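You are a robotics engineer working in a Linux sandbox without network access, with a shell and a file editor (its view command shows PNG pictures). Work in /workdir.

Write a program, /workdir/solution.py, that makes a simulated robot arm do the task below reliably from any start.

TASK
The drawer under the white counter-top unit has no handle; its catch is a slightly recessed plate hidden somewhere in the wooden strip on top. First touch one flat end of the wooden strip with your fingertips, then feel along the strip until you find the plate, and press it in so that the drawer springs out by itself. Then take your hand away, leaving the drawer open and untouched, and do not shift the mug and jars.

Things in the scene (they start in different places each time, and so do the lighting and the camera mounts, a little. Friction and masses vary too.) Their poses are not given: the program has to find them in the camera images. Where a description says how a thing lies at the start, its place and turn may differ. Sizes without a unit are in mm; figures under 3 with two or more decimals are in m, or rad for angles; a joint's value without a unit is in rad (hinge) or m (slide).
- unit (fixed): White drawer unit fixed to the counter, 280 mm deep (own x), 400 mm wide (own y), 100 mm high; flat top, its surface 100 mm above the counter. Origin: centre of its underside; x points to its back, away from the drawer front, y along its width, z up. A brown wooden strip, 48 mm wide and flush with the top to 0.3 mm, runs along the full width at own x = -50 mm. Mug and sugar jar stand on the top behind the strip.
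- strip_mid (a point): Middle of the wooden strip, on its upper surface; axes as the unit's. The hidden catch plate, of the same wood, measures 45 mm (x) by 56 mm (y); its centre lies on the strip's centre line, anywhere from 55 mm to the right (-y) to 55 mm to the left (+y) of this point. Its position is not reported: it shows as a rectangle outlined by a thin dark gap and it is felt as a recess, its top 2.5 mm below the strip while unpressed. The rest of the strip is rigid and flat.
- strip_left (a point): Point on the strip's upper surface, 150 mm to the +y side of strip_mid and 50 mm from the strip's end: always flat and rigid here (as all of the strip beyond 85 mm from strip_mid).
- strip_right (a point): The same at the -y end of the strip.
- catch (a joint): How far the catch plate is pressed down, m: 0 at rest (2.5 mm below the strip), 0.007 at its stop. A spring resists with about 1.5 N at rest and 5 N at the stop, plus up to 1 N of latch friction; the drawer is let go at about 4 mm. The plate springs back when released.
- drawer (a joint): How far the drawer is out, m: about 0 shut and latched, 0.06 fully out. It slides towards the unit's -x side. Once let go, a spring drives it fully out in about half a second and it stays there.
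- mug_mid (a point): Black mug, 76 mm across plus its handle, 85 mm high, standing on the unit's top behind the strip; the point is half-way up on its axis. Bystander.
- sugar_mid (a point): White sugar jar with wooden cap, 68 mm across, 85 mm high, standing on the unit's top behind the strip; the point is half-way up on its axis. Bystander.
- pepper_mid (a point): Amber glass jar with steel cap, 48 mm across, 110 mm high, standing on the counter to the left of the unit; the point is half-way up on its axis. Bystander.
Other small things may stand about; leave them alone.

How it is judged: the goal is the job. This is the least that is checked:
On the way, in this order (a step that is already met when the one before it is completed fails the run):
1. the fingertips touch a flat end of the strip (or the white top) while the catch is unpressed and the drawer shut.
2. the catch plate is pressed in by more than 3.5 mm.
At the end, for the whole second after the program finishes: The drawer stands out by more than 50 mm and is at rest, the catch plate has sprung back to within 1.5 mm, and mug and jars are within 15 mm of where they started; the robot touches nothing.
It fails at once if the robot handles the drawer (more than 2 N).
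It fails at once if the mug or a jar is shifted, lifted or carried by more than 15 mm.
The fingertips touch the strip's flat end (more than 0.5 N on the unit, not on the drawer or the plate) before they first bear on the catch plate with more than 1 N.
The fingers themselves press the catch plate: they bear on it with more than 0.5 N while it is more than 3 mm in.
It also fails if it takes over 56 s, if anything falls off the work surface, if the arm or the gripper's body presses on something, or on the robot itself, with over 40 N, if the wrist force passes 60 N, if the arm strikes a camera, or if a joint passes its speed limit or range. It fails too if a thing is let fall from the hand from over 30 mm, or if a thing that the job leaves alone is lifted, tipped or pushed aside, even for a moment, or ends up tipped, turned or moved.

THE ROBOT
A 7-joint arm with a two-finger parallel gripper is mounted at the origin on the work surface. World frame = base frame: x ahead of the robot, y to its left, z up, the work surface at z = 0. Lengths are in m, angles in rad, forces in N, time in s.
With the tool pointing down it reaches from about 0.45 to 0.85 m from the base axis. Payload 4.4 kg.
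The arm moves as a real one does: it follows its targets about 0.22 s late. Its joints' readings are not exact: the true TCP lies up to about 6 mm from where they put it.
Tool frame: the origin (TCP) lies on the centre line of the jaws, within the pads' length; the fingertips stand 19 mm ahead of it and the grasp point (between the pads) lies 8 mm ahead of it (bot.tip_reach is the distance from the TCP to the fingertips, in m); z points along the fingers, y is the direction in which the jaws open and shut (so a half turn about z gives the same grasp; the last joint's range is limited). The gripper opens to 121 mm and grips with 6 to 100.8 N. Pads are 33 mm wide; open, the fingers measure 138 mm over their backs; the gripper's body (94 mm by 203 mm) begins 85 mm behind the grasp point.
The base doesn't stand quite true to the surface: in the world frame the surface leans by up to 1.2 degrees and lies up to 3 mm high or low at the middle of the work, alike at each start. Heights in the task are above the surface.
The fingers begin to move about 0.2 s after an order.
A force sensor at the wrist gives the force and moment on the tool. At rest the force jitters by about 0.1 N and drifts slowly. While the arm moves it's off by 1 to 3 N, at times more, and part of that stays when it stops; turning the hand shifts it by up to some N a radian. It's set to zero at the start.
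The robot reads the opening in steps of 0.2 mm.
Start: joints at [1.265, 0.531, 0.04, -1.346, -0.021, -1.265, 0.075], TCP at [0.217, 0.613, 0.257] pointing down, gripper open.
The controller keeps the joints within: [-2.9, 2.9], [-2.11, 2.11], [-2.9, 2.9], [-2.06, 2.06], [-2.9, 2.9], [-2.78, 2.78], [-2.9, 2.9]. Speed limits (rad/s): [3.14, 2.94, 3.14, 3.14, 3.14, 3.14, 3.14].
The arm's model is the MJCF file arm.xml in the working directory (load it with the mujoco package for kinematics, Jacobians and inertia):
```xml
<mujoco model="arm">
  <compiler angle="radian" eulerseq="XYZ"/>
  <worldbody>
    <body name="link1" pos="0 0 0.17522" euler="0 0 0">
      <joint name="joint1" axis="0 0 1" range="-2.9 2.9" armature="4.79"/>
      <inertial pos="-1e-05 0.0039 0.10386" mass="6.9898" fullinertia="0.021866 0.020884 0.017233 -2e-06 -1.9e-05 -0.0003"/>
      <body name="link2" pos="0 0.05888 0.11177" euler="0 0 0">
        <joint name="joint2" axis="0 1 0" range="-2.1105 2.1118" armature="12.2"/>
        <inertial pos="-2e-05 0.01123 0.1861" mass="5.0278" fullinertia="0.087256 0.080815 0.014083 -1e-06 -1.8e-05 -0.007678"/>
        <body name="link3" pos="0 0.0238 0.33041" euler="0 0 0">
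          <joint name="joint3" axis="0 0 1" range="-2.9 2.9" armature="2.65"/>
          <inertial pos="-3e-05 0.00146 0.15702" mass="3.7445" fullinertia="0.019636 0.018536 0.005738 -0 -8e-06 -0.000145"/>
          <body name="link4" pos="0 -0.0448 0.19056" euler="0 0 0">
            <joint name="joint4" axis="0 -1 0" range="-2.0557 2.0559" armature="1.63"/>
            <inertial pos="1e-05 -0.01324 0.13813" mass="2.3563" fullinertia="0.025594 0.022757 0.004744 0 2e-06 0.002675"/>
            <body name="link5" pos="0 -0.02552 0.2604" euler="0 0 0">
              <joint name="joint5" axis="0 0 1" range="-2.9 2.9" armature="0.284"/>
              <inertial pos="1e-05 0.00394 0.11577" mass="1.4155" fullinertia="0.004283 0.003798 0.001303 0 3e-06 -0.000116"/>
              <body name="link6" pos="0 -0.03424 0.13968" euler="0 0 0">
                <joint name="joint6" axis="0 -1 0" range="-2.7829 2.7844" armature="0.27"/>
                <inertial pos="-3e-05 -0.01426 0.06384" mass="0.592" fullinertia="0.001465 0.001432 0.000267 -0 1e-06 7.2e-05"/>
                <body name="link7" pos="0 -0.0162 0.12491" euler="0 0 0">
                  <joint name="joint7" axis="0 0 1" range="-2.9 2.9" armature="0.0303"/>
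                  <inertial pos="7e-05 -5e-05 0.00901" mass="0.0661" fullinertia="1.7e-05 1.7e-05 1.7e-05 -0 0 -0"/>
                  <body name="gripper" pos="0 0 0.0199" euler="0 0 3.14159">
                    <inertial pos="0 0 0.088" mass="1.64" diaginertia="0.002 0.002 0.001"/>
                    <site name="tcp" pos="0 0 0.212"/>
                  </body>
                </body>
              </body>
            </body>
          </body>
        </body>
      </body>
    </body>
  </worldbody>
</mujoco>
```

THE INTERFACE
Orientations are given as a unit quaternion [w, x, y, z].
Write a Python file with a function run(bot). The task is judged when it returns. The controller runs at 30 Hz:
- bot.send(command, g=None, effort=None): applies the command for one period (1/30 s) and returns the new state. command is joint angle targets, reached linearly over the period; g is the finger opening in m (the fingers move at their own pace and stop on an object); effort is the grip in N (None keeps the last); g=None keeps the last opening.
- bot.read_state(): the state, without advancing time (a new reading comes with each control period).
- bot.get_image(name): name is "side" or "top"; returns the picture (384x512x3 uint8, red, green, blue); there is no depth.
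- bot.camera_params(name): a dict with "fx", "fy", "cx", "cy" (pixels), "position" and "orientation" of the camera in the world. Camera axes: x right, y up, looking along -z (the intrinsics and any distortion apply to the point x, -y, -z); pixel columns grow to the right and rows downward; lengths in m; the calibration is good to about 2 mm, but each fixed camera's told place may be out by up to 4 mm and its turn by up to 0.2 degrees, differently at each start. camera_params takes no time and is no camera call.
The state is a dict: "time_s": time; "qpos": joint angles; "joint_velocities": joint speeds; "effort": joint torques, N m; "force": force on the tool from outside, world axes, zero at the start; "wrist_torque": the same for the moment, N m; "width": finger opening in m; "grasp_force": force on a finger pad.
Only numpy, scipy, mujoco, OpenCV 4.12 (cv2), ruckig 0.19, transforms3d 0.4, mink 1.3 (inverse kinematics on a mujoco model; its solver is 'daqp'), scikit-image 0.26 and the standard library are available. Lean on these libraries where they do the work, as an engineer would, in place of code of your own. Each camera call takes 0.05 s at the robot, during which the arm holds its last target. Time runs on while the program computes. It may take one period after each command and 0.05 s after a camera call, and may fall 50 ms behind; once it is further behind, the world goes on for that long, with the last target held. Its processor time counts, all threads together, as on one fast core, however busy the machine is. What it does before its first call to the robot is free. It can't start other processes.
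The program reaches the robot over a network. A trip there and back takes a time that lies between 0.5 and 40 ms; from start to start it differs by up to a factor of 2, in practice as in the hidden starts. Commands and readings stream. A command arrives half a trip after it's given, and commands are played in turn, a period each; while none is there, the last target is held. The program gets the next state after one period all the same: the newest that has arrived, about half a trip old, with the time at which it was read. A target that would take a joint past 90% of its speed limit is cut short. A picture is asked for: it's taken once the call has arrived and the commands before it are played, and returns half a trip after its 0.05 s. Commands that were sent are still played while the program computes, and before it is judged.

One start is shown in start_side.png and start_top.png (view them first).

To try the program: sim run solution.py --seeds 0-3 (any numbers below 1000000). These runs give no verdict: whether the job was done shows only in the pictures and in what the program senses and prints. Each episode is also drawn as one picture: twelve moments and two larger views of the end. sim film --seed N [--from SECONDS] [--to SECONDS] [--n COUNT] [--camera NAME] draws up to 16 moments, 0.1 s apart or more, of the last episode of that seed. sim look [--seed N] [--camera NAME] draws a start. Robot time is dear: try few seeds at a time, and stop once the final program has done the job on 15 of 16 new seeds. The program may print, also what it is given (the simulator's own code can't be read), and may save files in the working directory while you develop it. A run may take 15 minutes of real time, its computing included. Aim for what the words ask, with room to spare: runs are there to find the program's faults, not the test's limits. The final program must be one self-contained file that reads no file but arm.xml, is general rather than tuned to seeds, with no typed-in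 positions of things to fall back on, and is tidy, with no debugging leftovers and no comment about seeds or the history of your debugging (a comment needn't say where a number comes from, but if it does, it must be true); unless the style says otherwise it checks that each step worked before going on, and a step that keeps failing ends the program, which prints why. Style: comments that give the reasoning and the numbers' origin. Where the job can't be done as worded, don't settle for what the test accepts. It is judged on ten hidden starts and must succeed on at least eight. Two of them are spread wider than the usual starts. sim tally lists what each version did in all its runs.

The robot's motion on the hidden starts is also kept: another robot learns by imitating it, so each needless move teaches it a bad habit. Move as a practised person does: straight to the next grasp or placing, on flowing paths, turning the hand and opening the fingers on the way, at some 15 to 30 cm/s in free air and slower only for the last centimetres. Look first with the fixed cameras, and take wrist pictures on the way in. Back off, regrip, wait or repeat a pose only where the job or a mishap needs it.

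View /workdir/start_side.png

View /workdir/start_top.png

```bash
cd /workdir; ls -la; sim --help; cat arm.xml | head -5; nproc
```

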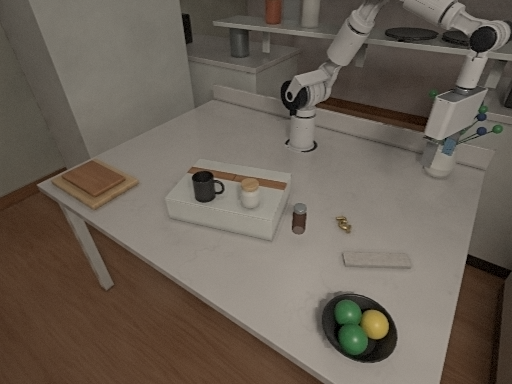

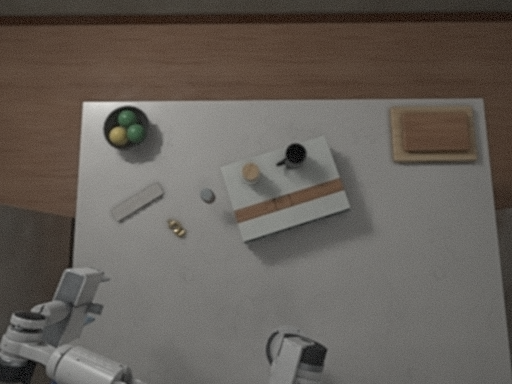

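```text
total 536
drwxr-xr-x  3 agent agent   4096 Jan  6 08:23 .
drwxr-xr-x 23 root  root    4096 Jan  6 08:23 ..
-rw-r--r--  1 agent agent   2417 Jan  1  1970 arm.xml
drwxr-xr-x  2 agent agent   4096 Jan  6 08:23 pics
-rw-r--r--  1 agent agent 255126 Jan  1  1970 start_side.png
-rw-r--r--  1 agent agent 272440 Jan  1  1970 start_top.png
usage: sim [-h] {run,look,film,tally} ...

positional arguments:
  {run,look,film,tally}

options:
  -h, --help            show this help message and exit
<mujoco model="arm">
  <compiler angle="radian" eulerseq="XYZ"/>
  <worldbody>
    <body name="link1" pos="0 0 0.17522" euler="0 0 0">
      <joint name="joint1" axis="0 0 1" range="-2.9 2.9" armature="4.79"/>
4
```

```bash
cd /workdir; sim run --help; sim look --help; sim film --help; sim tally; ls pics; python -c "
import cv2
for n in ['top','side']:
    im=cv2.imread(f'start_{n}.png');print(im.shape)
im=cv2.imread('start_top.png')[120:260,190:370]
cv2.imwrite('/tmp/a.png',cv2.resize(im,None,fx=6,fy=6,interpolation=cv2.INTER_CUBIC))
im=cv2.imread('start_side.png')[140:260,150:320]
cv2.imwrite('/tmp/b.png',cv2.resize(im,None,fx=6,fy=6,interpolation=cv2.INTER_CUBIC))
im=cv2.imread('start_side.png')[0:200,380:512]
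cv2.imwrite('/tmp/c.png',cv2.resize(im,None,fx=5,fy=5,interpolation=cv2.INTER_CUBIC))
"
```

View /tmp/a.png

View /tmp/b.png

View /tmp/c.png

```text
usage: sim run [-h] [--seeds SEEDS] [--film] program

positional arguments:
  program

options:
  -h, --help     show this help message and exit
  --seeds SEEDS
  --film
usage: sim look [-h] [--seed SEED] [--camera CAMERA]

options:
  -h, --help       show this help message and exit
  --seed SEED
  --camera CAMERA
usage: sim film [-h] [--seed SEED] [--from START] [--to STOP] [--n N]
                [--camera CAMERA]

options:
  -h, --help       show this help message and exit
  --seed SEED
  --from START
  --to STOP
  --n N
  --camera CAMERA
no runs yet
(384, 512, 3)
(384, 512, 3)
```

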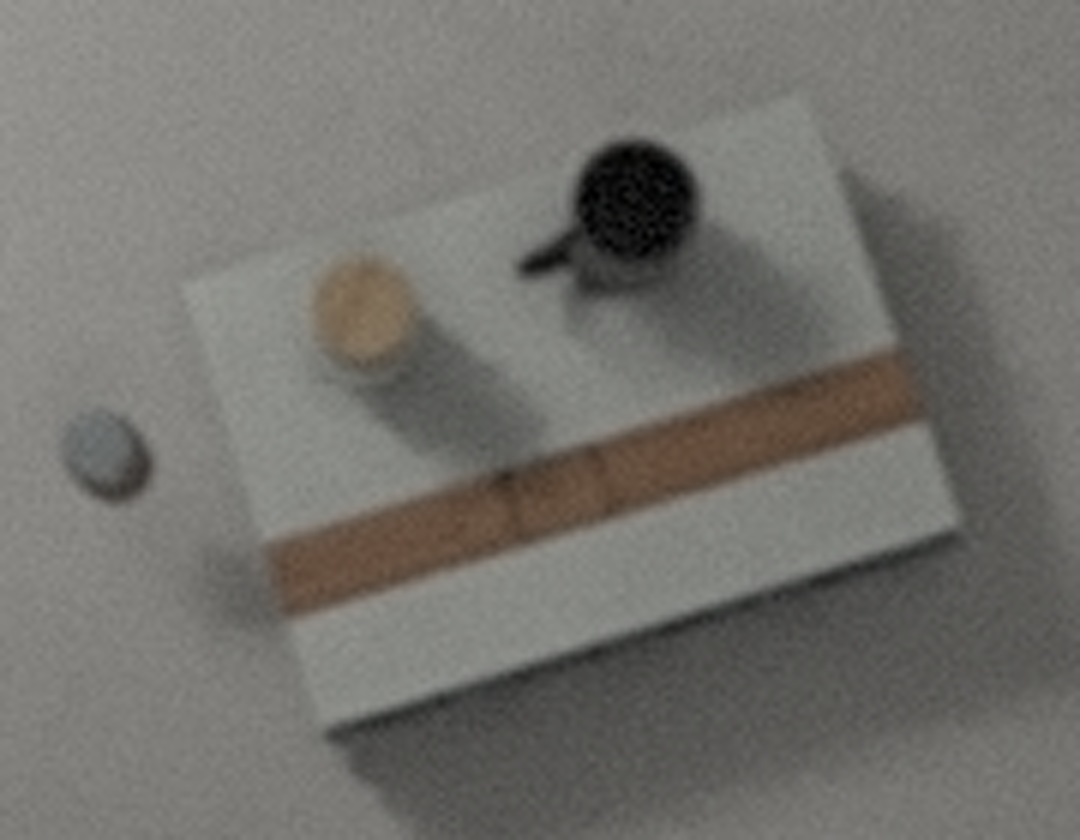

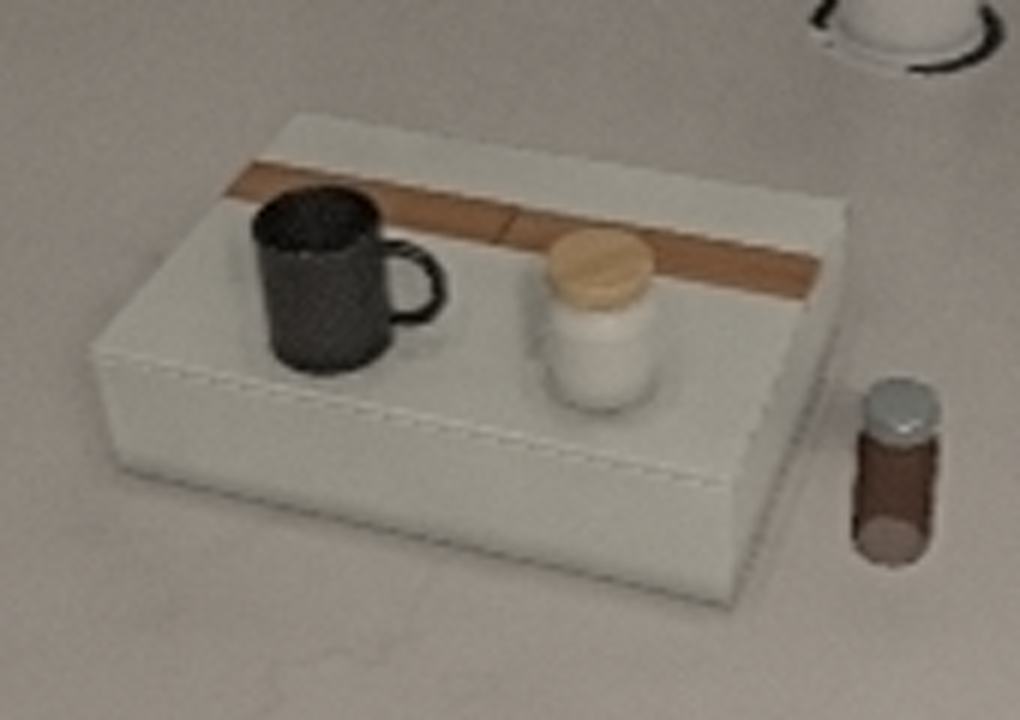

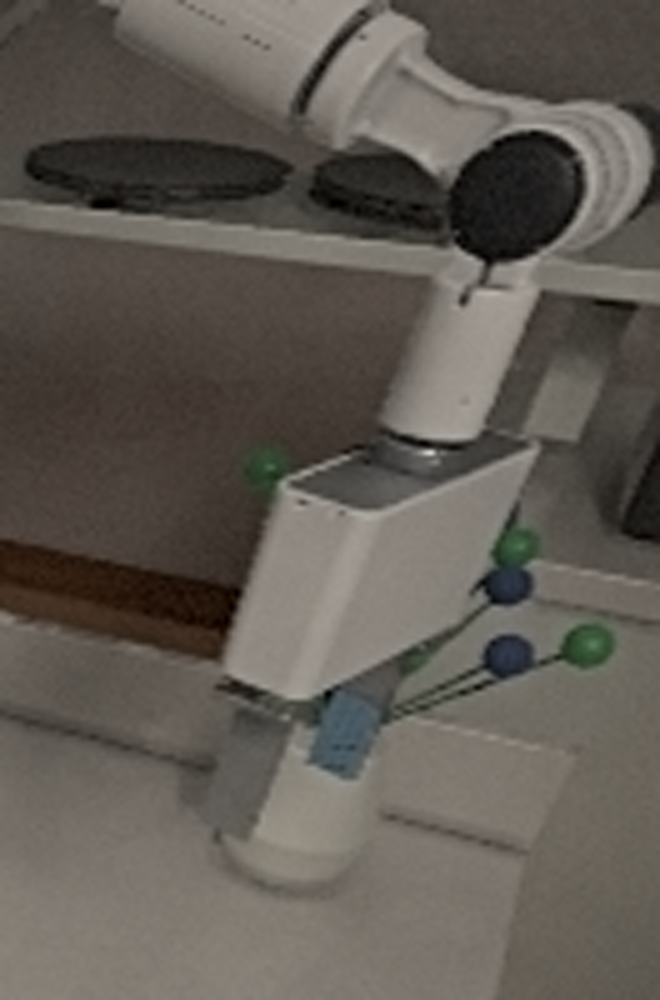

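```bash
cd /workdir; for s in 0 1 2 3; do sim look --seed $s; done; sim look --seed 1 --camera top; ls -la pics; python -c "
import cv2,glob
for f in glob.glob('pics/*'): print(f,cv2.imread(f).shape)"
```

```text
picture: /workdir/pics/look_1.png
picture: /workdir/pics/look_2.png
picture: /workdir/pics/look_3.png
picture: /workdir/pics/look_4.png
picture: /workdir/pics/look_5.png
total 1300
drwxr-xr-x 2 agent agent   4096 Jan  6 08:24 .
drwxr-xr-x 3 agent agent   4096 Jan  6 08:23 ..
-rw-r--r-- 1 agent agent 257114 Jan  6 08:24 look_1.png
-rw-r--r-- 1 agent agent 265550 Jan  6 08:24 look_2.png
-rw-r--r-- 1 agent agent 259756 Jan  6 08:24 look_3.png
-rw-r--r-- 1 agent agent 257978 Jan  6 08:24 look_4.png
-rw-r--r-- 1 agent agent 275547 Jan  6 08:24 look_5.png
pics/look_5.png (384, 512, 3)
pics/look_4.png (384, 512, 3)
pics/look_3.png (384, 512, 3)
pics/look_1.png (384, 512, 3)
pics/look_2.png (384, 512, 3)
```

```bash
cd /workdir; mkdir -p data; cat > grab.py <<'E'
import numpy as np, pickle, os, time
def run(bot):
    d={'cam':{n:bot.camera_params(n) for n in ('top','side')},'st':bot.read_state(),'tip':bot.tip_reach}
    d['top']=[bot.get_image('top') for _ in range(4)]
    d['side']=[bot.get_image('side') for _ in range(4)]
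    print(d['cam'],d['st'],d['tip'],bot.read_state()['time_s'],[a for a in dir(bot) if not a.startswith('_')])
    pickle.dump(d,open('data/g_%d.pkl'%time.time_ns(),'wb'))
E
sim run grab.py --seeds 0-3; ls data pics
```

```text
seed 0: ran (1.99 s)
  peaks (forces smoothed over 0.04 s; joint_speed as a share of its limit): {'wrist_N': 0.03, 'joint_speed': 0.0}
  printed:
    {'top': {'fx': 397.6290028218959, 'fy': 397.6290028218959, 'cx': 255.09191037849598, 'cy': 187.69425948290444, 'position': array([0.3164306 , 0.10693365, 1.48618771]), 'orientation': array([-0.70252289, -0.05890626,  0.06498374,  0.70623562])}, 'side': {'fx': 313.64805714323427, 'fy': 313.64805714323427, 'cx': 255.18026468045616, 'cy': 187.46761472419075, 'position': array([1.28938214, 0.65285838, 0.78291214]), 'orientation': array([0.39494697, 0.19879444, 0.40486011, 0.80036614])}} {'time_s': 0.0, 'qpos': array([ 1.2652681 ,  0.53188435,  0.04036354, -1.34647911, -0.02128137,
           -1.26501271,  0.07540944]), 'joint_velocities': array([-0.00154499, -0.00062516, -0.00128996, -0.00037181,  0.0003744 ,
            0.00319108,  0.00043589]), 'effort': array([ 9.30222168e-01, -4.66015902e+01, -1.74838672e+00,  1.66603764e+01,
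           -9.66252105e-01, -4.91820196e-02,  1.12757566e-02]), 'force': array([0., 0., 0.]), 'wrist_torque': array([-0.00302872, -0.00195909, -0.00455567]), 'grasp_force': 0.0, 'width': 0.121146} 0.019 0.675 ['IKError', 'camera_params', 'get_image', 'read_state', 'send', 'tip_reach']
seed 1: ran (1.89 s)
  peaks (forces smoothed over 0.04 s; joint_speed as a share of its limit): {'wrist_N': 0.03, 'joint_speed': 0.0}
  printed:
    {'top': {'fx': 397.6290028218959, 'fy': 397.6290028218959, 'cx': 255.09191037849598, 'cy': 187.69425948290444, 'position': array([0.30096718, 0.1169075 , 1.50847379]), 'orientation': array([-0.69719345, -0.06263235,  0.06605761,  0.71108008])}, 'side': {'fx': 313.64805714323427, 'fy': 313.64805714323427, 'cx': 255.18026468045616, 'cy': 187.46761472419075, 'position': array([1.28862216, 0.6674934 , 0.79697671]), 'orientation': array([0.41413161, 0.18855742, 0.40516858, 0.7929562 ])}} {'time_s': 0.0, 'qpos': array([ 1.26527434,  0.53189006,  0.04035485, -1.34648532, -0.02127961,
           -1.26499622,  0.07539712]), 'joint_velocities': array([-1.31393574e-03, -3.83534673e-05,  1.72463665e-03,  9.95113560e-04,
            5.72744975e-04,  1.99171158e-03,  8.88576699e-04]), 'effort': array([ 9.31819272e-01, -4.65897063e+01, -1.74267367e+00,  1.66745229e+01,
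           -9.55666017e-01, -4.46177432e-02,  1.10896856e-02]), 'force': array([0., 0., 0.]), 'wrist_torque': array([ 0.00449559, -0.01028569,  0.00304313]), 'grasp_force': 0.0, 'width': 0.121146} 0.019 0.5833 ['IKError', 'camera_params', 'get_image', 'read_state', 'send', 'tip_reach']
seed 2: ran (1.93 s)
  peaks (forces smoothed over 0.04 s; joint_speed as a share of its limit): {'wrist_N': 0.03, 'joint_speed': 0.0}
  printed:
    {'top': {'fx': 397.6290028218959, 'fy': 397.6290028218959, 'cx': 255.09191037849598, 'cy': 187.69425948290444, 'position': array([0.31058373, 0.13484086, 1.51160907]), 'orientation': array([ 0.71018161,  0.05269396, -0.07316769, -0.69822053])}, 'side': {'fx': 313.64805714323427, 'fy': 313.64805714323427, 'cx': 255.18026468045616, 'cy': 187.46761472419075, 'position': array([1.28393277, 0.67034105, 0.8182743 ]), 'orientation': array([0.38953031, 0.18422064, 0.39776323, 0.81000821])}} {'time_s': 0.0, 'qpos': array([ 1.26528272,  0.53189027,  0.04035886, -1.34647969, -0.02128639,
           -1.26499122,  0.07540128]), 'joint_velocities': array([ 0.00102006,  0.00059208,  0.00096555, -0.00152374,  0.00037769,
            0.00118548,  0.00040015]), 'effort': array([ 9.30007777e-01, -4.66006144e+01, -1.76043520e+00,  1.66602468e+01,
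           -9.62996365e-01, -4.83754716e-02, -1.57863389e-03]), 'force': array([0., 0., 0.]), 'wrist_torque': array([ 0.0011322 ,  0.00590675, -0.00321704]), 'grasp_force': 0.0, 'width': 0.121146} 0.019 0.6167 ['IKError', 'camera_params', 'get_image', 'read_state', 'send', 'tip_reach']
seed 3: ran (1.89 s)
  peaks (forces smoothed over 0.04 s; joint_speed as a share of its limit): {'wrist_N': 0.03, 'joint_speed': 0.0}
  printed:
    {'top': {'fx': 397.6290028218959, 'fy': 397.6290028218959, 'cx': 255.09191037849598, 'cy': 187.69425948290444, 'position': array([0.32381704, 0.11792866, 1.51331311]), 'orientation': array([ 0.71318852,  0.05438408, -0.05430441, -0.69674639])}, 'side': {'fx': 313.64805714323427, 'fy': 313.64805714323427, 'cx': 255.18026468045616, 'cy': 187.46761472419075, 'position': array([1.2689832 , 0.67479187, 0.78212036]), 'orientation': array([0.38925666, 0.1943174 , 0.4149911 , 0.79906345])}} {'time_s': 0.0, 'qpos': array([ 1.26527668,  0.53188915,  0.04035263, -1.3464804 , -0.02127122,
           -1.26499951,  0.07540324]), 'joint_velocities': array([ 0.00019528,  0.00090393, -0.00029318, -0.00115585, -0.00038783,
           -0.00016906,  0.00019409]), 'effort': array([ 9.42073102e-01, -4.65955395e+01, -1.75423071e+00,  1.66493937e+01,
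           -9.63305327e-01, -4.14777182e-02,  1.35699206e-02]), 'force': array([0., 0., 0.]), 'wrist_torque': array([-0.00299201, -0.00415943, -0.00636049]), 'grasp_force': 0.0, 'width': 0.121146} 0.019 0.5833 ['IKError', 'camera_params', 'get_image', 'read_state', 'send', 'tip_reach']
4 run
data:
g_1799223896944243681.pkl
g_1799223896950693051.pkl
g_1799223896952907211.pkl
g_1799223897007089758.pkl

pics:
look_1.png
look_2.png
look_3.png
look_4.png
look_5.png
```

```bash
cd /workdir; sim run grab.py --seeds 4-11 | grep seed; cat > mont.py <<'E'
import pickle,glob,cv2,numpy as np
D=[pickle.load(open(f,'rb')) for f in sorted(glob.glob('data/g_*'))]
for n in ('top','side'):
    ims=[np.mean(d[n],0).astype(np.uint8)[:,:,::-1] for d in D]
    cv2.imwrite(f'/tmp/{n}.png',np.vstack([np.hstack(ims[i:i+4]) for i in range(0,12,4)]))
print([np.std(d['top'][0].astype(float)-d['top'][1])/1.414 for d in D])
E
python mont.py
```

View /tmp/top.png

View /tmp/side.png

```text
seed 4: ran (2.02 s)
seed 5: ran (1.97 s)
seed 6: ran (1.96 s)
seed 7: ran (1.92 s)
seed 8: ran (1.92 s)
seed 9: ran (1.93 s)
seed 10: ran (1.9 s)
seed 11: ran (2.02 s)
[np.float64(3.3928933391323137), np.float64(3.361360730797351), np.float64(3.2830062147924317), np.float64(3.268107336731938), np.float64(3.3683891879542065), np.float64(3.3357235836251435), np.float64(3.4832892281381134), np.float64(3.2780118880750244), np.float64(3.257104058145732), np.float64(3.3311069965712137), np.float64(3.3987199437838065), np.float64(3.3206422393918236)]
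```

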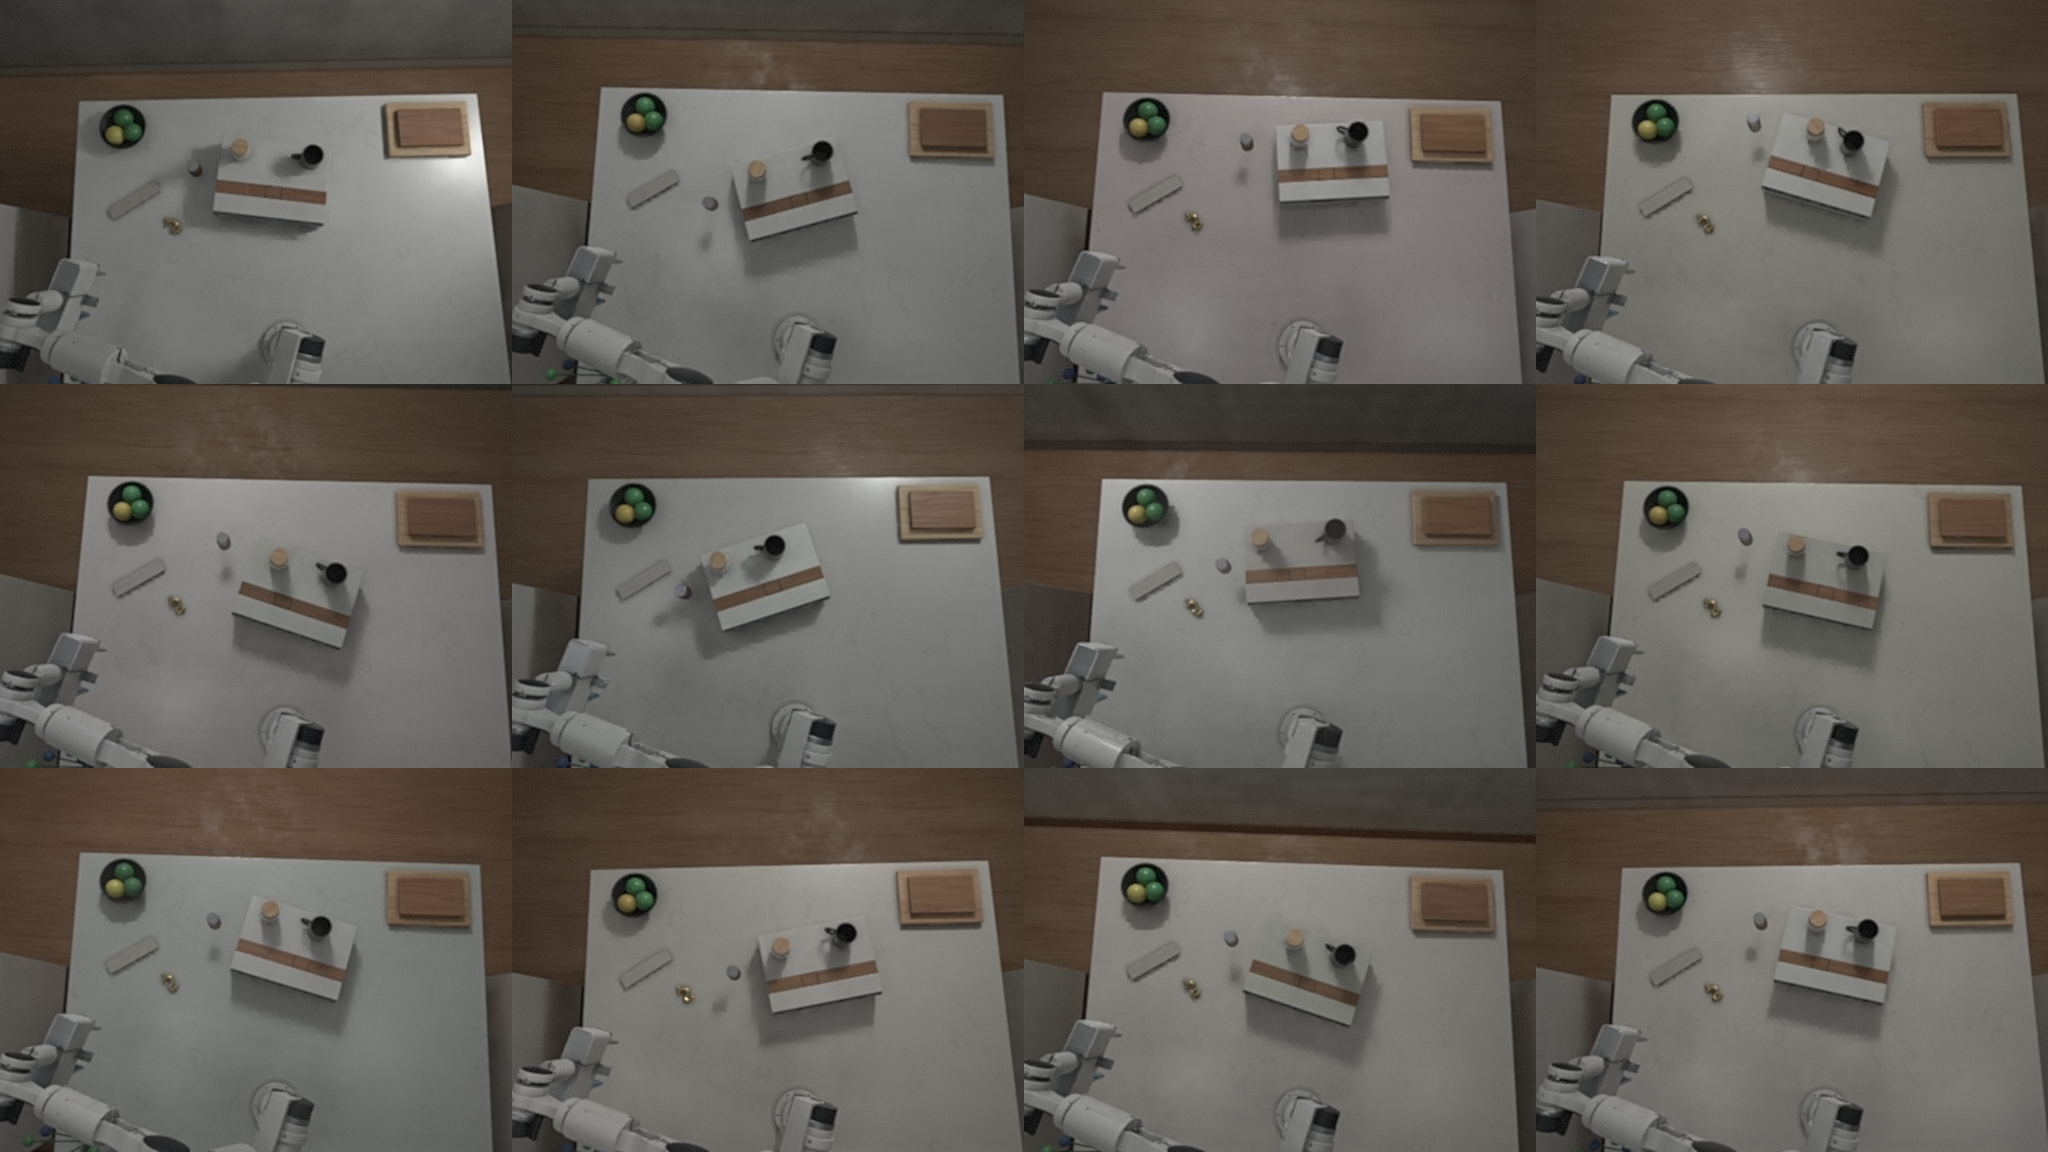

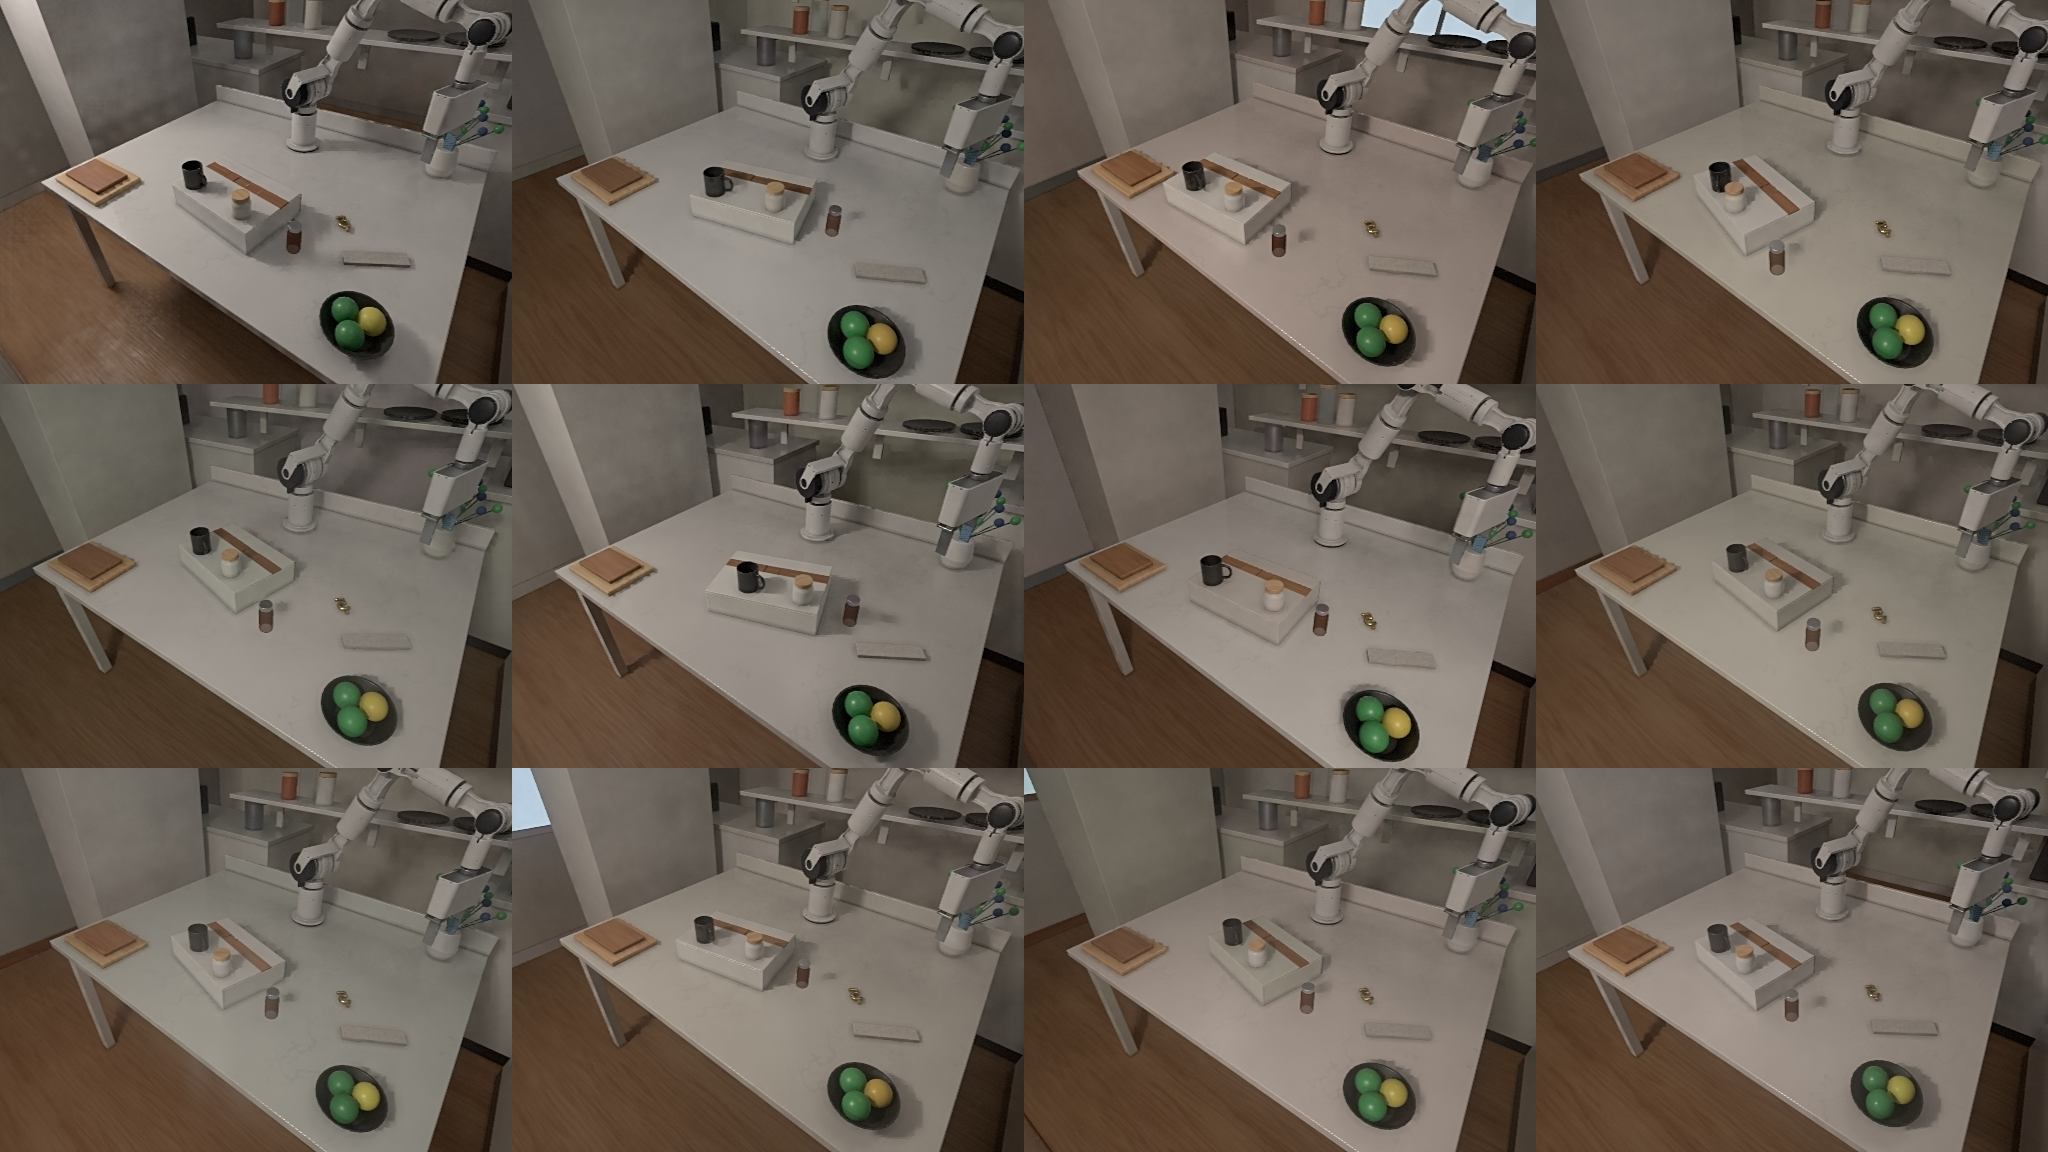

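```bash
cd /workdir; cat > vis.py <<'E'
import pickle,glob,cv2,numpy as np,time
from transforms3d.quaternions import quat2mat
D=[pickle.load(open(f,'rb')) for f in sorted(glob.glob('data/g_*'))]
def proj(c,P):
    p=(P-c['position'])@quat2mat(c['orientation'])
    return np.stack([c['cx']+c['fx']*p[...,0]/-p[...,2],c['cy']+c['fy']*p[...,1]/p[...,2]],-1)
def samp(im,c,P):
    uv=proj(c,P).astype(np.float32); return cv2.remap(im,uv[...,0],uv[...,1],cv2.INTER_LINEAR)
rows=[];rows2=[]
for d in D:
    im=np.mean(d['top'],0).astype(np.float32);c=d['cam']['top']
    X,Y=np.meshgrid(np.arange(.2,1.,.003),np.arange(-.6,.6,.003),indexing='ij')
    o=samp(im,c,np.stack([X,Y,0*X+.1],-1))
    w=(o[...,0]-o[...,2])/(o.sum(-1)+1)
    n,l,s,_=cv2.connectedComponentsWithStats((w>.09).astype(np.uint8))
    for i in range(1,n):
        if s[i,4]<500: continue
        p=np.c_[X[l==i],Y[l==i]];e,v=np.linalg.eigh(np.cov(p.T));sz=np.sqrt(12*e)
        if abs(sz[1]-.4)<.05 and abs(sz[0]-.048)<.02:
            m=p.mean(0);ey=v[:,1]*np.sign(v[1,1]);ex=np.array([ey[1],-ey[0]])
            print(m.round(3),np.degrees(np.arctan2(ex[1],ex[0])).round(1),sz.round(4),np.hypot(*m).round(3),np.hypot(*(m+.15*ey)).round(3),np.median(w[l==i]).round(3),np.median(w).round(3))
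            A,B=np.meshgrid(np.arange(.22,-.11,-.001),np.arange(.23,-.23,-.001),indexing='ij')
            P=np.concatenate([m+A[...,None]*ex+B[...,None]*ey,0*A[...,None]+.1],-1)
            rows.append(samp(im,c,P)); rows2.append(samp(np.mean(d['side'],0).astype(np.float32),d['cam']['side'],P))
for n,r in (('top',rows),('side',rows2)):
    ims=[np.clip(x*1.5,0,255).astype(np.uint8)[:,:,::-1] for x in r]
    cv2.imwrite(f'/tmp/{n}.png',np.vstack([np.hstack(ims[i:i+4]) for i in range(0,12,4)]))
E
python vis.py
```

View /tmp/top.png

View /tmp/side.png

```text
[0.545 0.053] -7.7 [0.0407 0.3922] 0.547 0.6 0.153 0.006
[0.499 0.014] 16.4 [0.039  0.3917] 0.499 0.483 0.139 0.004
[ 0.623 -0.1  ] 4.1 [0.0409 0.3992] 0.631 0.614 0.156 0.019
[ 0.602 -0.02 ] -16.7 [0.0418 0.3964] 0.602 0.657 0.157 0.022
[ 0.445 -0.021] -16.7 [0.0401 0.3908] 0.445 0.503 0.14 0.009
[0.493 0.094] 17.2 [0.0391 0.3914] 0.502 0.508 0.141 0.006
[0.562 0.009] 4.4 [0.0405 0.3901] 0.562 0.573 0.129 0.007
[0.494 0.   ] -11.9 [0.0416 0.3936] 0.494 0.545 0.151 0.02
[ 0.529 -0.038] -15.5 [0.0399 0.3923] 0.53 0.579 0.134 0.004
[ 0.489 -0.093] 9.5 [0.0413 0.3945] 0.497 0.467 0.15 0.021
[ 0.466 -0.003] -17.0 [0.0414 0.3928] 0.466 0.529 0.145 0.02
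[ 0.52  -0.036] -12.7 [0.0415 0.3947] 0.522 0.564 0.164 0.019
```

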